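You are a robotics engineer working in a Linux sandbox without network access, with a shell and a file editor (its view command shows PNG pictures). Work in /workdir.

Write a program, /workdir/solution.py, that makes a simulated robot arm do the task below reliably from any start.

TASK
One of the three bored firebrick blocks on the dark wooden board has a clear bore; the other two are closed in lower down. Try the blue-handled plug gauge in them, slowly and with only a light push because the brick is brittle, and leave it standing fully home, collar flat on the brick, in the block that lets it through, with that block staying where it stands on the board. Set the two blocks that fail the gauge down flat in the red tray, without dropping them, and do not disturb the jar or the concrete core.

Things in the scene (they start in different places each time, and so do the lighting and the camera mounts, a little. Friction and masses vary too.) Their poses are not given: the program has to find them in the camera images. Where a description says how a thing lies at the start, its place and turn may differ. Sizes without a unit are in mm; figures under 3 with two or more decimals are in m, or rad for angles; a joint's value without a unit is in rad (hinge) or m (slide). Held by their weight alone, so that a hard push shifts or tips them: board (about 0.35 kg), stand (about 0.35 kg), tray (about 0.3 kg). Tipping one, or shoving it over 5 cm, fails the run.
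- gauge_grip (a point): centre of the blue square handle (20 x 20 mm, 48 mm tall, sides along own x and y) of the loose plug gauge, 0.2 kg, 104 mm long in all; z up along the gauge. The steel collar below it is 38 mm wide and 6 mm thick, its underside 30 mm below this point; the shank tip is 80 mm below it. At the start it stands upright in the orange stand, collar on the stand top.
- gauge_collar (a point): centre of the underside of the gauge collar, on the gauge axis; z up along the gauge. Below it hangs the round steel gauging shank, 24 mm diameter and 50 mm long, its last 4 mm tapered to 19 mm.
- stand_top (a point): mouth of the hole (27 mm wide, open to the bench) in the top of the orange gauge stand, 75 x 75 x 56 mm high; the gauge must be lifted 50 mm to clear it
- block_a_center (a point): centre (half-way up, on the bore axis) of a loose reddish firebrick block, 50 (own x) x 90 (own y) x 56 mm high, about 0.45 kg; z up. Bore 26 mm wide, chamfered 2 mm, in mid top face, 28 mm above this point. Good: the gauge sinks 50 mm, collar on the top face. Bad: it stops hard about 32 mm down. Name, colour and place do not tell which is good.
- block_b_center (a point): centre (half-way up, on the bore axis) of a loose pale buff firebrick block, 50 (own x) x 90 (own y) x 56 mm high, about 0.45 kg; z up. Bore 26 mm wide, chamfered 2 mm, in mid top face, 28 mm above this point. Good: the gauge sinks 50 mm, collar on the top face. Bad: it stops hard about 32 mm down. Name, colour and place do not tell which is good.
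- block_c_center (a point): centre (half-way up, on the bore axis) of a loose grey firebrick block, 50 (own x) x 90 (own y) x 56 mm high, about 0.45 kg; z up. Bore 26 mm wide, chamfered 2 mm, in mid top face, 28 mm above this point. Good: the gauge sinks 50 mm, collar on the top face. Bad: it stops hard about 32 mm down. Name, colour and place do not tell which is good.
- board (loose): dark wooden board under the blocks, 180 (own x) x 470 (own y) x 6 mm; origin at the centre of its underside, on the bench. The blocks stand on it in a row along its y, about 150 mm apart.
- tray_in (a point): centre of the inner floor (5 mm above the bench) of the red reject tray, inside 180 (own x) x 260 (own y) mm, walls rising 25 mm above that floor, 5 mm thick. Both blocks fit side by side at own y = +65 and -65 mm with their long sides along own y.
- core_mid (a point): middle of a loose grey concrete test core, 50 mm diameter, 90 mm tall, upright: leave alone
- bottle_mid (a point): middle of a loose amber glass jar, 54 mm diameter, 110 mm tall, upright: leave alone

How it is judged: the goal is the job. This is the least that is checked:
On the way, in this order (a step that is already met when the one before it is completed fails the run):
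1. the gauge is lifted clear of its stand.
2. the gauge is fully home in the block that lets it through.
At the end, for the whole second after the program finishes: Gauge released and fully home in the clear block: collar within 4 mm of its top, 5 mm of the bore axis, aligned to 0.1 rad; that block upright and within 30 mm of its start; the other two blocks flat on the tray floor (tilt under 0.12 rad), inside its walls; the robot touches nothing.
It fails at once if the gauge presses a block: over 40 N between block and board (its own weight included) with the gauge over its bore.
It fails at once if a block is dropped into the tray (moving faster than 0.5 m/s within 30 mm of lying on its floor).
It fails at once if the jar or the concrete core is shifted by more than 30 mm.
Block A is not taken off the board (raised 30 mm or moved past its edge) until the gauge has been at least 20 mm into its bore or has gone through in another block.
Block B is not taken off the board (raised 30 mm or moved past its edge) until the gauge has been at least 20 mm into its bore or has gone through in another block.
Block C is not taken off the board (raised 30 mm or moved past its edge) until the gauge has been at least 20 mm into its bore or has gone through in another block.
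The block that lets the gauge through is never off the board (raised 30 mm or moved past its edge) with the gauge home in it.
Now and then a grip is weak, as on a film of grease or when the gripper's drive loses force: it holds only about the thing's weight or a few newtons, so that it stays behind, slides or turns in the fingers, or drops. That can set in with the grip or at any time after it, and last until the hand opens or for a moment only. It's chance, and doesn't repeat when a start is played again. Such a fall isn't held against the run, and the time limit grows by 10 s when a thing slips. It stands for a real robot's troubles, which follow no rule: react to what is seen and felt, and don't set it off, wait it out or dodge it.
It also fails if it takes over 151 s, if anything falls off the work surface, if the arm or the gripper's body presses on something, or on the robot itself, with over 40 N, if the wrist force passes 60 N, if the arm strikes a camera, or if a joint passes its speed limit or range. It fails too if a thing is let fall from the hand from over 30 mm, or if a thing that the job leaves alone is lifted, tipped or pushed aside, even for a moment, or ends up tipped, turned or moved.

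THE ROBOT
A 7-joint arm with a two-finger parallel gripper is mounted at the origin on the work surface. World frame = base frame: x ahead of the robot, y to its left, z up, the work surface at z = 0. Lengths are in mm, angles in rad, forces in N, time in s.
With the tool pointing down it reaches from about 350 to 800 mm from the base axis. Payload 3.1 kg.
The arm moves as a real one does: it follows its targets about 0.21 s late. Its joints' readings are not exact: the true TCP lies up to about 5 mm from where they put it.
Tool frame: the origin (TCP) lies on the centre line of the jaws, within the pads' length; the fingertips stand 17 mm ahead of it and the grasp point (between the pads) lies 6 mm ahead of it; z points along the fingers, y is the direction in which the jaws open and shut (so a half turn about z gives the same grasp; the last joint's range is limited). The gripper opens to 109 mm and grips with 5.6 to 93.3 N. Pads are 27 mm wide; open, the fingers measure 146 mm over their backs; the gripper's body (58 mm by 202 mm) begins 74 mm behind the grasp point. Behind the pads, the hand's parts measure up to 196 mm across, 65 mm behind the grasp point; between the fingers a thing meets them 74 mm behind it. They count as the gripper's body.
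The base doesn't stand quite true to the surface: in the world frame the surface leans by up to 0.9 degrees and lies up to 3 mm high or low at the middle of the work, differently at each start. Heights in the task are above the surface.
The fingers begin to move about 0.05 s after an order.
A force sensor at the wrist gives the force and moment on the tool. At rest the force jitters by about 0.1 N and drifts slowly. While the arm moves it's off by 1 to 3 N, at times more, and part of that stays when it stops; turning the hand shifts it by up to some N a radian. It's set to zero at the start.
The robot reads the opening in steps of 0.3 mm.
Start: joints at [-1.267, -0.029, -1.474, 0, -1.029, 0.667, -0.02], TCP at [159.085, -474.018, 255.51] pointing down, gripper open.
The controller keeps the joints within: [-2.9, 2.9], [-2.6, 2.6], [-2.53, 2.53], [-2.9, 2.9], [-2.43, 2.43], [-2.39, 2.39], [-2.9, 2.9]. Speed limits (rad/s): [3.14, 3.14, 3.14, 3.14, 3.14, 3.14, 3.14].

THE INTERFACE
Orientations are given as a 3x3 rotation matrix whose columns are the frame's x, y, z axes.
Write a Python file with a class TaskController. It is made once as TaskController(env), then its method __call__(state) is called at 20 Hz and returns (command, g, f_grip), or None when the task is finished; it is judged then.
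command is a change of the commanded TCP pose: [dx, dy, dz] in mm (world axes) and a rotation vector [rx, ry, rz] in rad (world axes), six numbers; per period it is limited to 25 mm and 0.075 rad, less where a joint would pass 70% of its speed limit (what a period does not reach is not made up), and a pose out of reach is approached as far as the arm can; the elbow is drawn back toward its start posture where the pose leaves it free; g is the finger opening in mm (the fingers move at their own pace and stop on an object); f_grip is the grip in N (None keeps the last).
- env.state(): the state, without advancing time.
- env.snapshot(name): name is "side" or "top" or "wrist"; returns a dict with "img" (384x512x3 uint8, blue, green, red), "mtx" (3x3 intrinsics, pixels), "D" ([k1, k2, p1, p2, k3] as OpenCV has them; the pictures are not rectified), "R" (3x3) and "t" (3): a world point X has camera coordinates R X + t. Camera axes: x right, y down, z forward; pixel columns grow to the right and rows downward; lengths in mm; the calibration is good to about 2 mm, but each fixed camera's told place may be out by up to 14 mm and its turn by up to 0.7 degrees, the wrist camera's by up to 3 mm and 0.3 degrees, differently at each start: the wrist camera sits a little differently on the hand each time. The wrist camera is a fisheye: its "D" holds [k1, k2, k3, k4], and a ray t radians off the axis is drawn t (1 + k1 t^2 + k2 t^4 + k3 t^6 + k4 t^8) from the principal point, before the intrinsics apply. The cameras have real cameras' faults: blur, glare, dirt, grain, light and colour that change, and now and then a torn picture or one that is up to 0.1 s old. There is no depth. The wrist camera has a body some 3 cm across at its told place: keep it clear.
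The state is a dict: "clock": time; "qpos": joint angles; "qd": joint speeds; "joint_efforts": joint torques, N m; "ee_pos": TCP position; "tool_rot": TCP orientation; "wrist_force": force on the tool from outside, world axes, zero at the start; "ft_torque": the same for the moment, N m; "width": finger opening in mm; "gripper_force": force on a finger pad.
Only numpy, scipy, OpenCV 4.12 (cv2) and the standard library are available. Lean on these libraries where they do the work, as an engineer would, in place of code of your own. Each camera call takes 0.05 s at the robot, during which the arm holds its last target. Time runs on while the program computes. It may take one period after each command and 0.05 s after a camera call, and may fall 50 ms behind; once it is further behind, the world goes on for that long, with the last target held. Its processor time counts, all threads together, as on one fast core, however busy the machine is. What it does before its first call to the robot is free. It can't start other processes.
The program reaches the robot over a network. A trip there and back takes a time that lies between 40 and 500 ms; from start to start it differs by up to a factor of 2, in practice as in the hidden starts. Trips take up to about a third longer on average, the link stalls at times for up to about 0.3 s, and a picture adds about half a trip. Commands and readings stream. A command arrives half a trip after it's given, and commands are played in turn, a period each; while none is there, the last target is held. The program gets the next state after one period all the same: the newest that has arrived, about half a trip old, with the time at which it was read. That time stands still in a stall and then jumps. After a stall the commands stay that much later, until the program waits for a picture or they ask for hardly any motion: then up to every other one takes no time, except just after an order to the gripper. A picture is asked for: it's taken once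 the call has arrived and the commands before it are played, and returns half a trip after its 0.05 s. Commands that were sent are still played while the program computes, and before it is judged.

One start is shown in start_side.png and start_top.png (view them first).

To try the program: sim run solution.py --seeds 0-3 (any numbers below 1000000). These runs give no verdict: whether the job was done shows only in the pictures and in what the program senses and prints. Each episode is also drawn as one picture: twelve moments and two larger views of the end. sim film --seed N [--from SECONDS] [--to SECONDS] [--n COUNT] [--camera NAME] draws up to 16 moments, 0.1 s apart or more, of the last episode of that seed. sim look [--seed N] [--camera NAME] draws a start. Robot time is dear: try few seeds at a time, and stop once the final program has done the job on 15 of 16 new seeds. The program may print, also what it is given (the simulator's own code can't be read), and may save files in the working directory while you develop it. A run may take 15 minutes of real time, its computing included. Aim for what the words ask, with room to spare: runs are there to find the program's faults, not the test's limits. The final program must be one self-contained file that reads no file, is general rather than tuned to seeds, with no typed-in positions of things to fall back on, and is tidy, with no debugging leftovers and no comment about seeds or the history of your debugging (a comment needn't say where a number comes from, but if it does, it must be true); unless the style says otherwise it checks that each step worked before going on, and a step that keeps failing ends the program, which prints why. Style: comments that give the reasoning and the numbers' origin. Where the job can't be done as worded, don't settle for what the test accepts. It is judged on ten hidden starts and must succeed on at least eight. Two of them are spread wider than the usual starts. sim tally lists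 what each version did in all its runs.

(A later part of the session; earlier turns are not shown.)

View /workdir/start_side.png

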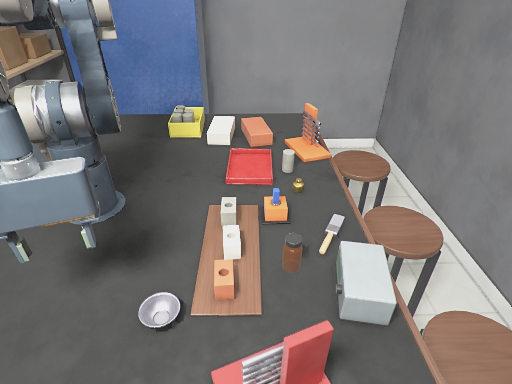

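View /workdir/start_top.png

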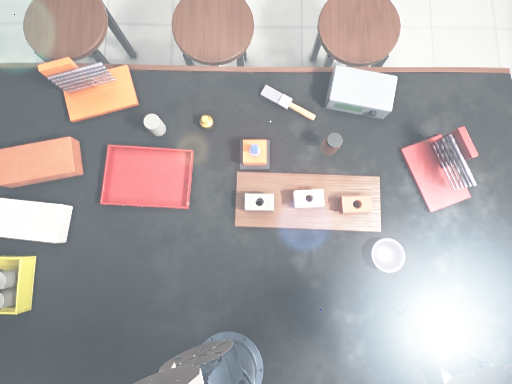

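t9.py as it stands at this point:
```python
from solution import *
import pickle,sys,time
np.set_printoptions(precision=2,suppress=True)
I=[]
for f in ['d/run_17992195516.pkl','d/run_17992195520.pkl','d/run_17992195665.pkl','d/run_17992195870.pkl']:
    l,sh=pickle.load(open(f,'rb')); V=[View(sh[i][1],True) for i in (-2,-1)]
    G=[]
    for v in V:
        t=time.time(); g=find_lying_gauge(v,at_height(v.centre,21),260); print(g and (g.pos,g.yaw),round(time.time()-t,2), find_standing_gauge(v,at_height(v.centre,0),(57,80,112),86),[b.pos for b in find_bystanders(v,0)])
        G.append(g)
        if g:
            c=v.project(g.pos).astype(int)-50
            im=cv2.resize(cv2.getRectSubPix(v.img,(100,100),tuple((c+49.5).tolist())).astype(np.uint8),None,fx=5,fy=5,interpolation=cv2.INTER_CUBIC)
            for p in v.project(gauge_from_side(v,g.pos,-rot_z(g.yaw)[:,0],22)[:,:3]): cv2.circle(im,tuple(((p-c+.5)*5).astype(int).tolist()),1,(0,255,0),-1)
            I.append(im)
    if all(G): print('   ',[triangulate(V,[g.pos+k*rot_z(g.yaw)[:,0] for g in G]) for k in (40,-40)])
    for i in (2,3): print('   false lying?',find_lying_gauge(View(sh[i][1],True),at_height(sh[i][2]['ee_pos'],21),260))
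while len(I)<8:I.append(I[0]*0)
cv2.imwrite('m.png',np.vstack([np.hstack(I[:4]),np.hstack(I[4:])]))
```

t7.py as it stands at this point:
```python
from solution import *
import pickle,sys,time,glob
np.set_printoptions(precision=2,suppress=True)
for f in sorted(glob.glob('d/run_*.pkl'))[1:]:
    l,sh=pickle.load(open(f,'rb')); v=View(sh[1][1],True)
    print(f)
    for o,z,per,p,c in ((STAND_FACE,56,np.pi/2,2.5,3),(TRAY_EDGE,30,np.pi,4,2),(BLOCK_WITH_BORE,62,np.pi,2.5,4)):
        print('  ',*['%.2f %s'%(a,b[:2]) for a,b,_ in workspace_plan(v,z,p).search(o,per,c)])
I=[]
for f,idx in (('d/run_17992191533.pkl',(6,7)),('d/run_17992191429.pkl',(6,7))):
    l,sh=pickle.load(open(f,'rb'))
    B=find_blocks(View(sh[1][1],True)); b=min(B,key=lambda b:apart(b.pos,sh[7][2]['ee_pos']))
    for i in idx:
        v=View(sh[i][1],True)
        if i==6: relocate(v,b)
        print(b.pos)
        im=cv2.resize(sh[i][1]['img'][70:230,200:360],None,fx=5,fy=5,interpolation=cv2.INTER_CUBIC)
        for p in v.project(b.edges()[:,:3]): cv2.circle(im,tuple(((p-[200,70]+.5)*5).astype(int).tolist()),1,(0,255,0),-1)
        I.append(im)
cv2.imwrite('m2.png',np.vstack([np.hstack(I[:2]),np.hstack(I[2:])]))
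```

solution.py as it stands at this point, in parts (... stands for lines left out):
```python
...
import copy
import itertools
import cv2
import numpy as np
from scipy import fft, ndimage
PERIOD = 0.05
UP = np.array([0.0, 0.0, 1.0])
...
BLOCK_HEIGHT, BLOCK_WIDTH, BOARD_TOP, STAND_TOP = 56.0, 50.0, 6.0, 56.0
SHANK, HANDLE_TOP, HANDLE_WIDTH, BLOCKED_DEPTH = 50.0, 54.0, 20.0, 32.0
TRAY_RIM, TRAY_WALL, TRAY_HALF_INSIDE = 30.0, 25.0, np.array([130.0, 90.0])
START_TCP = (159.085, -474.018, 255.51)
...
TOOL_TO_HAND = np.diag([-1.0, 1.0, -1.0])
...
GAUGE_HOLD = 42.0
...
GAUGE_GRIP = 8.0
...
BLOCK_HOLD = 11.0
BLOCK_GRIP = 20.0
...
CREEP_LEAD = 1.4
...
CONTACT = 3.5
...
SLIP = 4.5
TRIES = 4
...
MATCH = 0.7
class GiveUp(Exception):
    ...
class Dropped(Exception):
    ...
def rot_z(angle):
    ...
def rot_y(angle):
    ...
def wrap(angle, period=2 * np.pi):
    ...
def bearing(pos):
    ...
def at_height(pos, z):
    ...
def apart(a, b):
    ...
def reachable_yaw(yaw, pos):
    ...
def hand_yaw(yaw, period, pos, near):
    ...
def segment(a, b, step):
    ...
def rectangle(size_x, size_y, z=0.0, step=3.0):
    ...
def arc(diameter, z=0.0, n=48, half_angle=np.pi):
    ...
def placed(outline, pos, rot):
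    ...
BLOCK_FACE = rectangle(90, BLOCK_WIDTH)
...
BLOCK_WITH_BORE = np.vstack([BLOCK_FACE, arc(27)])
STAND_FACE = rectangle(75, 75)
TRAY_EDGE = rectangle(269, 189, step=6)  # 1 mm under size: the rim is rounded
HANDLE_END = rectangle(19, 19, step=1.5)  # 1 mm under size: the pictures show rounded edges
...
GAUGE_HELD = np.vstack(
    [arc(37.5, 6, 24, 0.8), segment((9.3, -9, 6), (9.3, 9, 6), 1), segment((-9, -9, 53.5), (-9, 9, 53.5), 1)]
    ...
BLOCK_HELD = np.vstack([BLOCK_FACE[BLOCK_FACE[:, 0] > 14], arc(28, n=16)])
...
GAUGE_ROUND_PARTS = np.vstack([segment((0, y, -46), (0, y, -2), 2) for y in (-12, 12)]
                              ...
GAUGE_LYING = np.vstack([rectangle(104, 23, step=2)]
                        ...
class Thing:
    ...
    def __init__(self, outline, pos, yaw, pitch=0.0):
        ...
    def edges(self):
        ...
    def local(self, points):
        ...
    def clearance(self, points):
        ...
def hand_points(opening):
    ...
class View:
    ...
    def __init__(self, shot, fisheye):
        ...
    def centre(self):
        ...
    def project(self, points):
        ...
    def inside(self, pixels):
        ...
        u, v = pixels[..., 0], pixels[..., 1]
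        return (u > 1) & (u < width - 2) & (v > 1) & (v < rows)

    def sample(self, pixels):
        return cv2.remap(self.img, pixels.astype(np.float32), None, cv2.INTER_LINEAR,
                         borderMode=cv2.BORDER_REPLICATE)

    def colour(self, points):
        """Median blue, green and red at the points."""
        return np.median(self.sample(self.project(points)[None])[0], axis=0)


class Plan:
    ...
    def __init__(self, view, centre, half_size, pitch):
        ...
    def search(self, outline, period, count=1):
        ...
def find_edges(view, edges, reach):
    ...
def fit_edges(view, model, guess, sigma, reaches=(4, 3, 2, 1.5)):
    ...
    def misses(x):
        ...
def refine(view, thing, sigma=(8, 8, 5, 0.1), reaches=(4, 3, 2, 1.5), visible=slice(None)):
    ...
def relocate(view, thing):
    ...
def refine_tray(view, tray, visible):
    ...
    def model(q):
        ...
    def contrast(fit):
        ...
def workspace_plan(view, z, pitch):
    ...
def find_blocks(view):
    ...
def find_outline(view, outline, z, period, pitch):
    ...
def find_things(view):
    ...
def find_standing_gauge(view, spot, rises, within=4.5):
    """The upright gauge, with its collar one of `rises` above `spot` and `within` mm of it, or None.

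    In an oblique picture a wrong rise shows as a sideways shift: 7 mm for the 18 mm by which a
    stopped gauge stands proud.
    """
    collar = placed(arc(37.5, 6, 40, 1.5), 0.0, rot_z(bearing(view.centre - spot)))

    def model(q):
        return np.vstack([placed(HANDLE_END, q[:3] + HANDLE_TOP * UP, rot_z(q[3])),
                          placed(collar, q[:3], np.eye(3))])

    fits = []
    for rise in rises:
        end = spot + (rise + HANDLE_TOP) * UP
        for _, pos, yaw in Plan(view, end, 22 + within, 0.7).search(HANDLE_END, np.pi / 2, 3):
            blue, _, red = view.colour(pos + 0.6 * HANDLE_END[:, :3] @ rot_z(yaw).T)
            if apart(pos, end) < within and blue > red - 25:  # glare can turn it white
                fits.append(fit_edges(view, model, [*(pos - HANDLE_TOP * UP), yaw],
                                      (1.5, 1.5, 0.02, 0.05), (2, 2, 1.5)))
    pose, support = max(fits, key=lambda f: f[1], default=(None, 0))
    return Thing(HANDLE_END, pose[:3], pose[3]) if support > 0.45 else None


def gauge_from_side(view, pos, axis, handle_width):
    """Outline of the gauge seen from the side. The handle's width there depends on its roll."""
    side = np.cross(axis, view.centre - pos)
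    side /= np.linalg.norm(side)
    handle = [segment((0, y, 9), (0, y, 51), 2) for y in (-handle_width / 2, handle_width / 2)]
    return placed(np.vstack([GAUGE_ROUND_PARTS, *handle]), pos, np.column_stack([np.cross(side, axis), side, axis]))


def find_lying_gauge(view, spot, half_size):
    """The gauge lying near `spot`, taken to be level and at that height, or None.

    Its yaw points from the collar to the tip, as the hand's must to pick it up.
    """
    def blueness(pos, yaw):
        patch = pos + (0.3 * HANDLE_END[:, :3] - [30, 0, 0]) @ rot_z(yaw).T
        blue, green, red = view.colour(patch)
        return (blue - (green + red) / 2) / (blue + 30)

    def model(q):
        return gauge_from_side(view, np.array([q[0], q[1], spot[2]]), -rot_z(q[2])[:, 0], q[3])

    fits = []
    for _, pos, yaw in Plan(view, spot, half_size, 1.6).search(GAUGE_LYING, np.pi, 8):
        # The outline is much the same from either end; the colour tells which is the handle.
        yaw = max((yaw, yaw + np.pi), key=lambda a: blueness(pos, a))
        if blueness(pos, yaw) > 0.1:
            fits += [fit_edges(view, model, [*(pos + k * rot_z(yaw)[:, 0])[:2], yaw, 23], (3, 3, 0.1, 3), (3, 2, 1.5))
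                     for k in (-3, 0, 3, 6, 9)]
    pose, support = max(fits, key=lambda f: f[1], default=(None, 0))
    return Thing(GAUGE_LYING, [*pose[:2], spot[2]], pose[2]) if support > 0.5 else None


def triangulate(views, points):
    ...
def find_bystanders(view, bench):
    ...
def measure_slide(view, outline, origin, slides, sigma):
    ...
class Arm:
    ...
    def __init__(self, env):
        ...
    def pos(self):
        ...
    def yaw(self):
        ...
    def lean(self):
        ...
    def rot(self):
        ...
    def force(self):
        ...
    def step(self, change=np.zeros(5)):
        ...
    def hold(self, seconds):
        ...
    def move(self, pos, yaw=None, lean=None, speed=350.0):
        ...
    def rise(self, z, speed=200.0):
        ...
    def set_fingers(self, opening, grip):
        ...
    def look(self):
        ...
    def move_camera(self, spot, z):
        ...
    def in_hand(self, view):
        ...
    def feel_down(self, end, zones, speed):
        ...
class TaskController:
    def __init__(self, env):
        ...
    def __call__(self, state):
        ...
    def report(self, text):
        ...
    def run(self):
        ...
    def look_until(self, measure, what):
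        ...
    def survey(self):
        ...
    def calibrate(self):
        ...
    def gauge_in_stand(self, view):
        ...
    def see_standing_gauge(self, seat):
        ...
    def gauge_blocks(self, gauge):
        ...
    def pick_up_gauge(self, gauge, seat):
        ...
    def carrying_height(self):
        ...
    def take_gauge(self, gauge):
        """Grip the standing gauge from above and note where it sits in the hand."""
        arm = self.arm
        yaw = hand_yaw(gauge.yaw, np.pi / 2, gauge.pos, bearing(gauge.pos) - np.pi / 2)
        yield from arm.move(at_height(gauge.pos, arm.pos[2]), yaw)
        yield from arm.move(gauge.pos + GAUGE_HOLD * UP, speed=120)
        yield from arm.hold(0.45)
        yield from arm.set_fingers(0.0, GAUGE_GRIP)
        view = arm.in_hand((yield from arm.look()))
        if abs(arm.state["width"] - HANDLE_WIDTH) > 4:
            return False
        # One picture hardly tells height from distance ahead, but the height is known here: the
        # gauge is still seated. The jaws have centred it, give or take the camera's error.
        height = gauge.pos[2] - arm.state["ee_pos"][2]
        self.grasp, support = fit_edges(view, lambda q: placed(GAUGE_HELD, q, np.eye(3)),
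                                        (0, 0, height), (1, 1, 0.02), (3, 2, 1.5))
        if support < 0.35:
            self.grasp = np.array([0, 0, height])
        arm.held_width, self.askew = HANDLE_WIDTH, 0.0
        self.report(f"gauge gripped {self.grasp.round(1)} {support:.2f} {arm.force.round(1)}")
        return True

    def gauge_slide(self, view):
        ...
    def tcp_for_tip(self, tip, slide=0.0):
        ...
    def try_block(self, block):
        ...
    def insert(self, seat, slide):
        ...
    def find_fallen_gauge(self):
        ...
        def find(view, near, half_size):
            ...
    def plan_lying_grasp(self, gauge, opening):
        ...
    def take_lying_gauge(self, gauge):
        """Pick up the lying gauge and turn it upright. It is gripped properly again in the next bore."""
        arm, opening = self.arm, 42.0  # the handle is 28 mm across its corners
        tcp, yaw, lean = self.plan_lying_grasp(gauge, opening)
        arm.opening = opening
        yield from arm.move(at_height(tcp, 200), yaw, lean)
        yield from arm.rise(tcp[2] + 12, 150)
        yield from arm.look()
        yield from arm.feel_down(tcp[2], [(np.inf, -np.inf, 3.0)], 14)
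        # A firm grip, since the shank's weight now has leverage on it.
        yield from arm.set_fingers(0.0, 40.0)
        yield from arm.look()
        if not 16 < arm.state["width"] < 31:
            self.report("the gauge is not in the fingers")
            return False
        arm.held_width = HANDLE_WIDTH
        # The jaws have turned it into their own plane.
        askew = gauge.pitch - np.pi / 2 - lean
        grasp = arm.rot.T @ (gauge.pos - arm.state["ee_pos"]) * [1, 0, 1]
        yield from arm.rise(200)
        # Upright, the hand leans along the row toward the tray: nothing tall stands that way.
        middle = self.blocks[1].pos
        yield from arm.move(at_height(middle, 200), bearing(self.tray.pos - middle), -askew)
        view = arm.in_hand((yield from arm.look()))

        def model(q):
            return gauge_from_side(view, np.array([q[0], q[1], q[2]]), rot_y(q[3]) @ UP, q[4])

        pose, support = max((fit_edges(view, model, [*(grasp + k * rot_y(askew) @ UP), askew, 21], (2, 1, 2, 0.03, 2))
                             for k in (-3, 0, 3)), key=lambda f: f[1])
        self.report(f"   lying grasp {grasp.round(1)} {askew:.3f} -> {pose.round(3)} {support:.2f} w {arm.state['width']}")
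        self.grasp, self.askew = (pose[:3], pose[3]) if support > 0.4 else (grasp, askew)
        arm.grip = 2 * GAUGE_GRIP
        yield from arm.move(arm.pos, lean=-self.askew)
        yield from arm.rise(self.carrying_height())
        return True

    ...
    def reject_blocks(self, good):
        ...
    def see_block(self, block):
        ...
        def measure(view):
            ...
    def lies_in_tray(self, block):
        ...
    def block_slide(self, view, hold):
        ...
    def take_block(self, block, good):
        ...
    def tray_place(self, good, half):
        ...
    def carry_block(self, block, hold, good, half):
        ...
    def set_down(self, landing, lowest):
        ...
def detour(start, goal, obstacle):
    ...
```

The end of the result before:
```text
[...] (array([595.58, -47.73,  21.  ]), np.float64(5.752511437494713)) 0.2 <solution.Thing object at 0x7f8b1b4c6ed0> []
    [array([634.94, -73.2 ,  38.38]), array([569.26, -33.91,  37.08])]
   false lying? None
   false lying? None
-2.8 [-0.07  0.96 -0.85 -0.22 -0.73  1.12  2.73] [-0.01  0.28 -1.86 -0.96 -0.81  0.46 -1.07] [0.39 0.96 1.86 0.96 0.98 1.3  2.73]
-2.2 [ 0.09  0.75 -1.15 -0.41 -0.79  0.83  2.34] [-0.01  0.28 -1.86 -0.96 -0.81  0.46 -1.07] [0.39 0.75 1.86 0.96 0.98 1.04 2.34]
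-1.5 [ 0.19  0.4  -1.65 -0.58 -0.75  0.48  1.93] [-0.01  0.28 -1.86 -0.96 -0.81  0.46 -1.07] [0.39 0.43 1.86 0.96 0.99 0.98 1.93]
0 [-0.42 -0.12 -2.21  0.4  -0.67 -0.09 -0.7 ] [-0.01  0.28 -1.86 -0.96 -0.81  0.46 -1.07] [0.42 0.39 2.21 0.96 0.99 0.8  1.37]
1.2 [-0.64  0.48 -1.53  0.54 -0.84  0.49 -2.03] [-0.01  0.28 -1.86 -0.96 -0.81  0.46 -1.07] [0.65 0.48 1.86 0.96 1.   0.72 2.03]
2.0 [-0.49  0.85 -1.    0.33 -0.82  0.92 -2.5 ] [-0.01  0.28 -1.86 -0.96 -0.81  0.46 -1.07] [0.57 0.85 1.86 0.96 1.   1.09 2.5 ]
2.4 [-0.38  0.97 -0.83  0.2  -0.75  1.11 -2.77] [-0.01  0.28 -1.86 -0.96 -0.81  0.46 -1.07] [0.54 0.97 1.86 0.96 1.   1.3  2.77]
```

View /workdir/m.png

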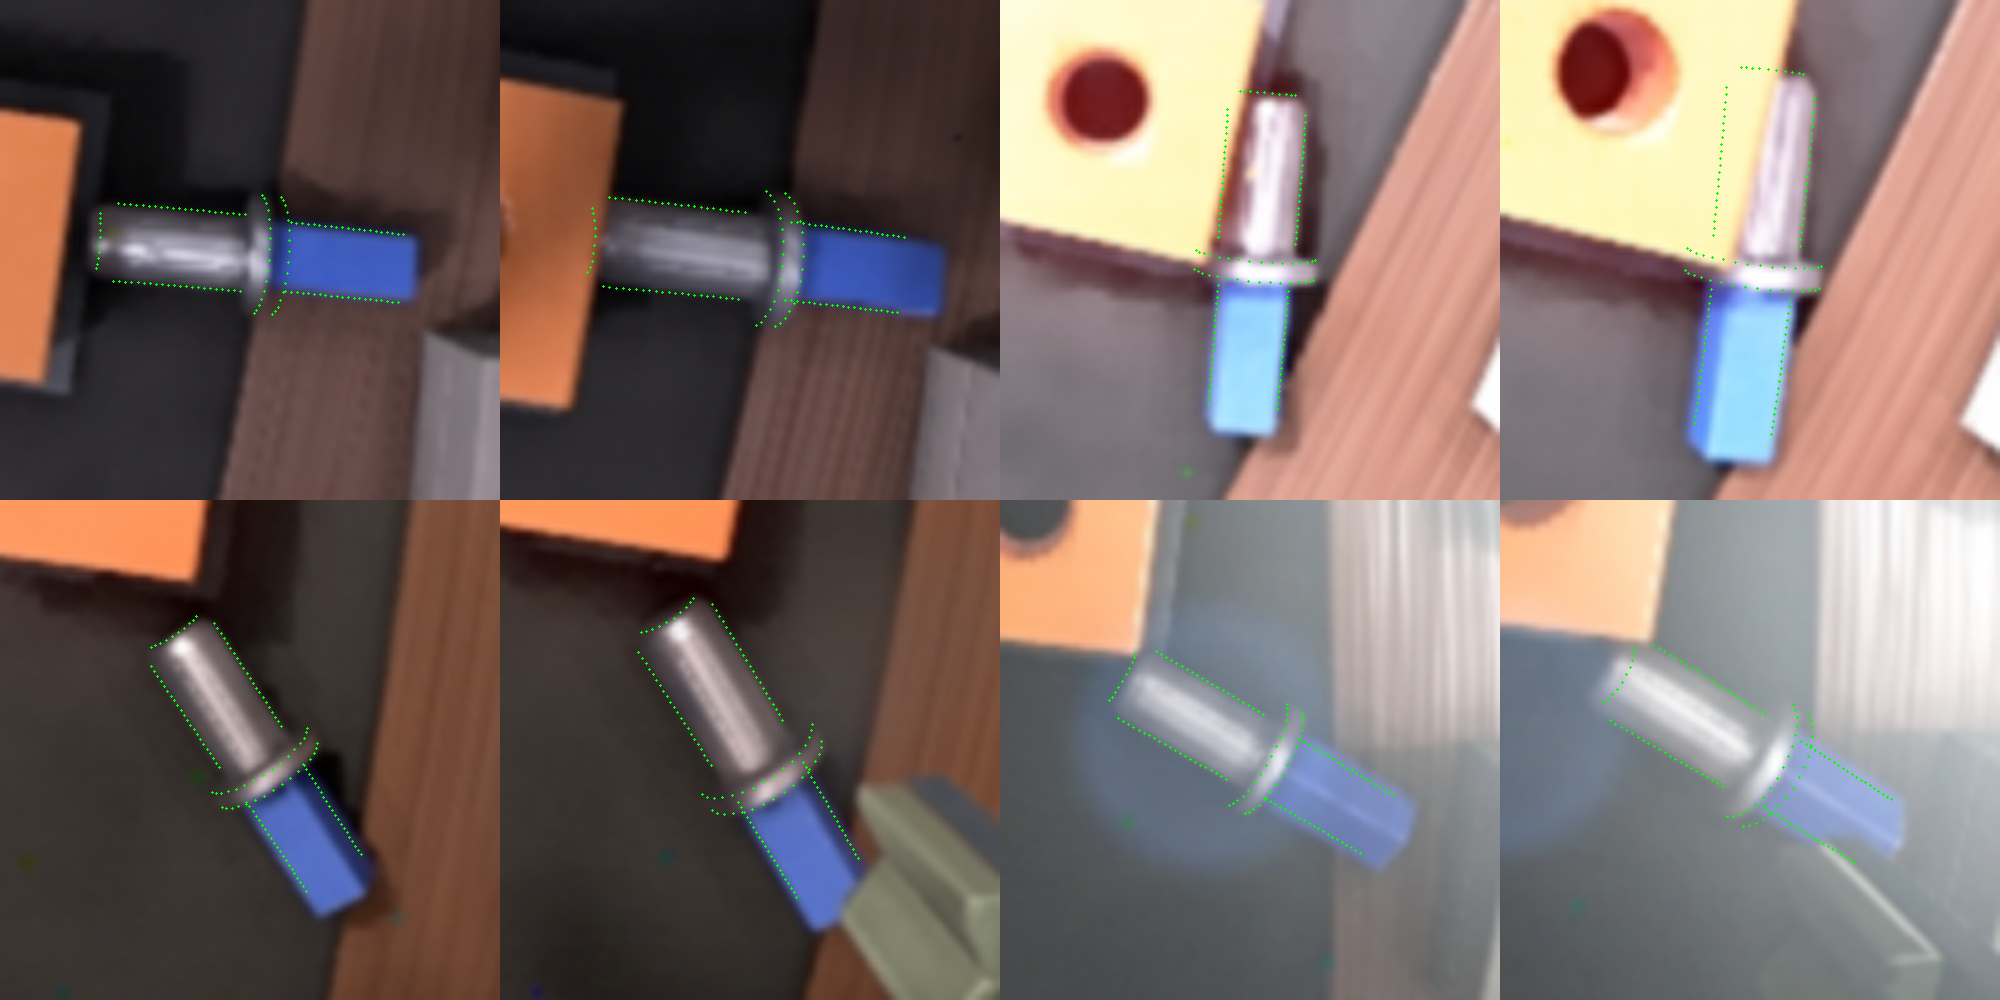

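```bash
cd /workdir; python3 - <<'E'
exec(open('ed.py').read())
rep('''    handle = [segment((0, y, 9), (0, y, 51), 2) for y in (-handle_width / 2, handle_width / 2)]
''','''    half = handle_width / 2
    handle = [segment((0, y, 9), (0, y, 51), 1.5) for y in (-half, half)]
    # Of the end's two rims, the one that stands out depends on the side the camera is on.
    rim = 9 * np.sign(HANDLE_TOP - axis @ (view.centre - pos))
    handle.append(segment((rim, -8, HANDLE_TOP), (rim, 8, HANDLE_TOP), 0.8))
''')
rep('''    def colour(self, points):''','''    def stress_blue(self):
        """The same picture with blueness amplified, so that the handle's outline beats its shading."""
        view = copy.copy(self)
        blue, green, red = cv2.split(self.img)
        grey = (blue + green + red) / 3
        view.img = cv2.merge([4 * np.maximum(blue - (green + red) / 2, 0), grey, grey])
        return view

    def colour(self, points):''')
rep('''    fits = []
    for _, pos, yaw in Plan(view, spot, half_size, 1.6)''','''    fits, stressed = [], view.stress_blue()
    for _, pos, yaw in Plan(view, spot, half_size, 1.6)''')
rep("fits += [fit_edges(view, model,","fits += [fit_edges(stressed, model,")
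rep("for k in (-3, 0, 3, 6, 9)]","for k in (-6, -3, 0, 3, 6, 9)]")
rep("view = arm.in_hand((yield from arm.look()))\n\n        def model","view = arm.in_hand((yield from arm.look())).stress_blue()\n\n        def model")
rep("    return Thing(GAUGE_LYING, [*pose[:2], spot[2]], pose[2]) if","    print('L',round(support,2),end=' ')\n    return Thing(GAUGE_LYING, [*pose[:2], spot[2]], pose[2]) if")
rep("    return Thing(HANDLE_END, pose[:3], pose[3]) if","    print('S',round(support,2),end=' ')\n    return Thing(HANDLE_END, pose[:3], pose[3]) if")
save()
E
python3 t9.py
cat > t10.py <<'E'
from solution import *
import pickle,glob
np.set_printoptions(precision=0,suppress=True)
for f in sorted(glob.glob('d/run_*.pkl'))[1:]:
    l,sh=pickle.load(open(f,'rb')); v=View(sh[1][1],True)
    print(f[-9:],*[' '.join('%.2f %s'%(a,b[:2]) for a,b,_ in workspace_plan(v,h,2.5).search(arc(d),.01,3))+' |' for d,h in ((52,110),(50,90))])
    S=find_things(v)['stand']
    if len(sh)>4 and sh[3][2]['width']>40 and S:
        for i in (1,2,3):
            w=View(sh[i][1],True); find_lying_gauge(w,at_height(S.pos,21),100); find_standing_gauge(w,at_height(S.pos,0),(57,80,112),30)
        print()
E
python3 t10.py
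```

View /workdir/m.png

```text
L 0.77 S 0.46 (array([ 596.99, -124.34,   21.  ]), np.float64(0.13396518649761915)) 0.24 <solution.Thing object at 0x7f4088e45e50> []
L 0.82 S 0.48 (array([ 596.11, -125.5 ,   21.  ]), np.float64(0.1369138794844162)) 0.26 <solution.Thing object at 0x7f40ab8e4b00> []
    [array([ 637.29, -119.69,   25.75]), array([ 558.83, -130.34,   25.09])]
L 0.44    false lying? None
L 0.58    false lying? <solution.Thing object at 0x7f40ab8e4b00>
L 0.76 S 0.53 (array([ 554.48, -120.45,   21.  ]), np.float64(5.030678257838428)) 0.21 <solution.Thing object at 0x7f4088e7a030> [array([ 580. , -267.5,   90. ])]
L 0.67 S 0.52 (array([ 552.68, -117.11,   21.  ]), np.float64(5.035977133433271)) 0.22 <solution.Thing object at 0x7f4088eb2750> []
    [array([ 566.74, -156.63,   23.39]), array([542.93, -81.97,  27.45])]
L 0    false lying? None
L 0.52    false lying? <solution.Thing object at 0x7f40ab94d6d0>
L 0.82 S 0 (array([ 605.66, -140.75,   21.  ]), np.float64(5.401399333137095)) 0.17 None [array([ 712.5, -377.5,   90. ])]
L 0.74 S 0.4 (array([ 606.77, -142.31,   21.  ]), np.float64(5.415852254083824)) 0.22 None []
    [array([ 630.49, -170.43,   12.94]), array([ 579.37, -109.38,   17.4 ])]
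L 0    false lying? None
L 0    false lying? None
L 0.76 S 0.5 (array([597.98, -48.35,  21.  ]), np.float64(5.746326717160123)) 0.17 <solution.Thing object at 0x7f4088e4ad50> []
L 0.7 S 0.46 (array([595.89, -47.82,  21.  ]), np.float64(5.757699263397852)) 0.22 <solution.Thing object at 0x7f4088e03cd0> []
    [array([633.06, -70.54,  30.16]), array([565.9 , -31.07,  30.02])]
L 0    false lying? None
L 0    false lying? None
87174.pkl 0.85 [748. 242.] 0.62 [ 452. -230.] 0.62 [458. -95.] | 0.96 [758. 258.] 0.76 [ 692. -390.] 0.57 [ 462. -350.] |
L 0.62 S 0.92 L 0 S 0.88 L 0.57 S 0.79 
87233.pkl 0.94 [ 698. -325.] 0.91 [722. 252.] 0.73 [ 430. -372.] | 0.99 [ 702. -340.] 0.95 [730. 265.] 0.74 [ 418. -385.] |
L 0 S 0.91 L 0 S 0.88 L 0 S 0.85 
87537.pkl 0.81 [698. 245.] 0.66 [ 430. -408.] 0.63 [ 705. -422.] | 0.90 [702. 260.] 0.72 [ 710. -442.] 0.68 [ 422. -425.] |
L 0 S 0.94 L 0 S 0.59 L 0 S 0.59 
87551.pkl 0.96 [675. 240.] 0.64 [538. -38.] 0.62 [540. -70.] | 0.99 [680. 252.] 0.71 [ 735. -372.] 0.61 [535. -40.] |
L 0 S 0.95 L 0 S 0.62 L 0 S 0.74 
90370.pkl 0.90 [655. 208.] 0.88 [ 725. -385.] 0.82 [ 400. -405.] | 0.96 [ 732. -402.] 0.94 [658. 220.] 0.80 [ 392. -425.] |
L 0 S 0.57 L 0.0 S 0 L 0.0 S 0 
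91429.pkl 0.76 [ 748. -345.] 0.76 [778. 258.] 0.67 [ 418. -385.] | 0.88 [ 755. -360.] 0.88 [785. 272.] 0.62 [ 408. -398.] |
L 0 S 0.88 L 0 S 0.84 L 0 S 0.65 
91495.pkl 0.93 [692. 290.] 0.68 [ 420. -418.] 0.66 [628. -62.] | 0.97 [698. 305.] 0.66 [ 412. -438.] 0.62 [ 450. -138.] |
L 0 S 0.94 L 0 S 0.79 L 0 S 0.74 
91524.pkl 0.96 [712. 215.] 0.65 [ 505. -390.] 0.64 [ 528. -268.] | 0.98 [718. 228.] 0.68 [ 730. -428.] 0.63 [ 498. -378.] |
L 0.58 S 0.97 L 0 S 0.87 L 0 S 0.69 
91533.pkl 0.90 [ 680. -375.] 0.90 [728. 252.] 0.65 [458. -40.] | 0.97 [ 685. -392.] 0.94 [735. 265.] 0.63 [450. -40.] |
L 0 S 0.93 L 0 S 0.83 L 0 S 0.87 
92575.pkl 0.84 [710. 182.] 0.73 [ 395. -402.] 0.66 [ 712. -380.] | 0.91 [715. 192.] 0.75 [ 720. -400.] 0.74 [ 388. -420.] |
L 0 S 0.96 L 0 S 0.93 L 0.29 S 0.94 
95322.pkl 0.88 [685. 240.] 0.80 [ 710. -392.] 0.62 [ 508. -145.] | 0.96 [690. 252.] 0.91 [ 715. -412.] 0.60 [ 500. -305.] |
L 0 S 0.91 L 0.68 S 0.91 L 0 S 0.88 
95516.pkl 0.95 [672. 258.] 0.65 [ 650. -302.] 0.64 [ 375. -412.] | 0.99 [678. 272.] 0.80 [ 655. -320.] 0.62 [ 692. -100.] |
L 0 S 0.91 L 0.1 S 0.67 L 0.11 S 0.74 
95520.pkl 0.84 [708. 248.] 0.80 [ 632. -322.] 0.68 [ 572. -245.] | 0.91 [ 635. -338.] 0.89 [715. 260.] 0.80 [ 572. -255.] |
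L 0 S 0.93 L 0.65 S 0.97 L 0.24 S 0.83 
95541.pkl 0.96 [708. 228.] 0.73 [ 742. -348.] 0.62 [570. -98.] | 0.99 [712. 240.] 0.83 [ 750. -362.] 0.60 [ 570. -108.] |
L 0 S 0.87 L 0 S 0.76 L 0.14 S 0.65 
95665.pkl 0.86 [708. 272.] 0.73 [ 392. -435.] 0.64 [ 468. -360.] | 0.92 [715. 288.] 0.76 [ 715. -380.] 0.73 [ 382. -455.] |
L 0 S 0.83 L 0 S 0.64 L 0 S 0.65 
95870.pkl 0.81 [750. 230.] 0.78 [ 428. -418.] 0.68 [ 690. -425.] | 0.93 [758. 242.] 0.82 [ 698. -445.] 0.76 [ 420. -435.] |
L 0 S 0.94 L 0 S 0.69 L 0 S 0.58
```

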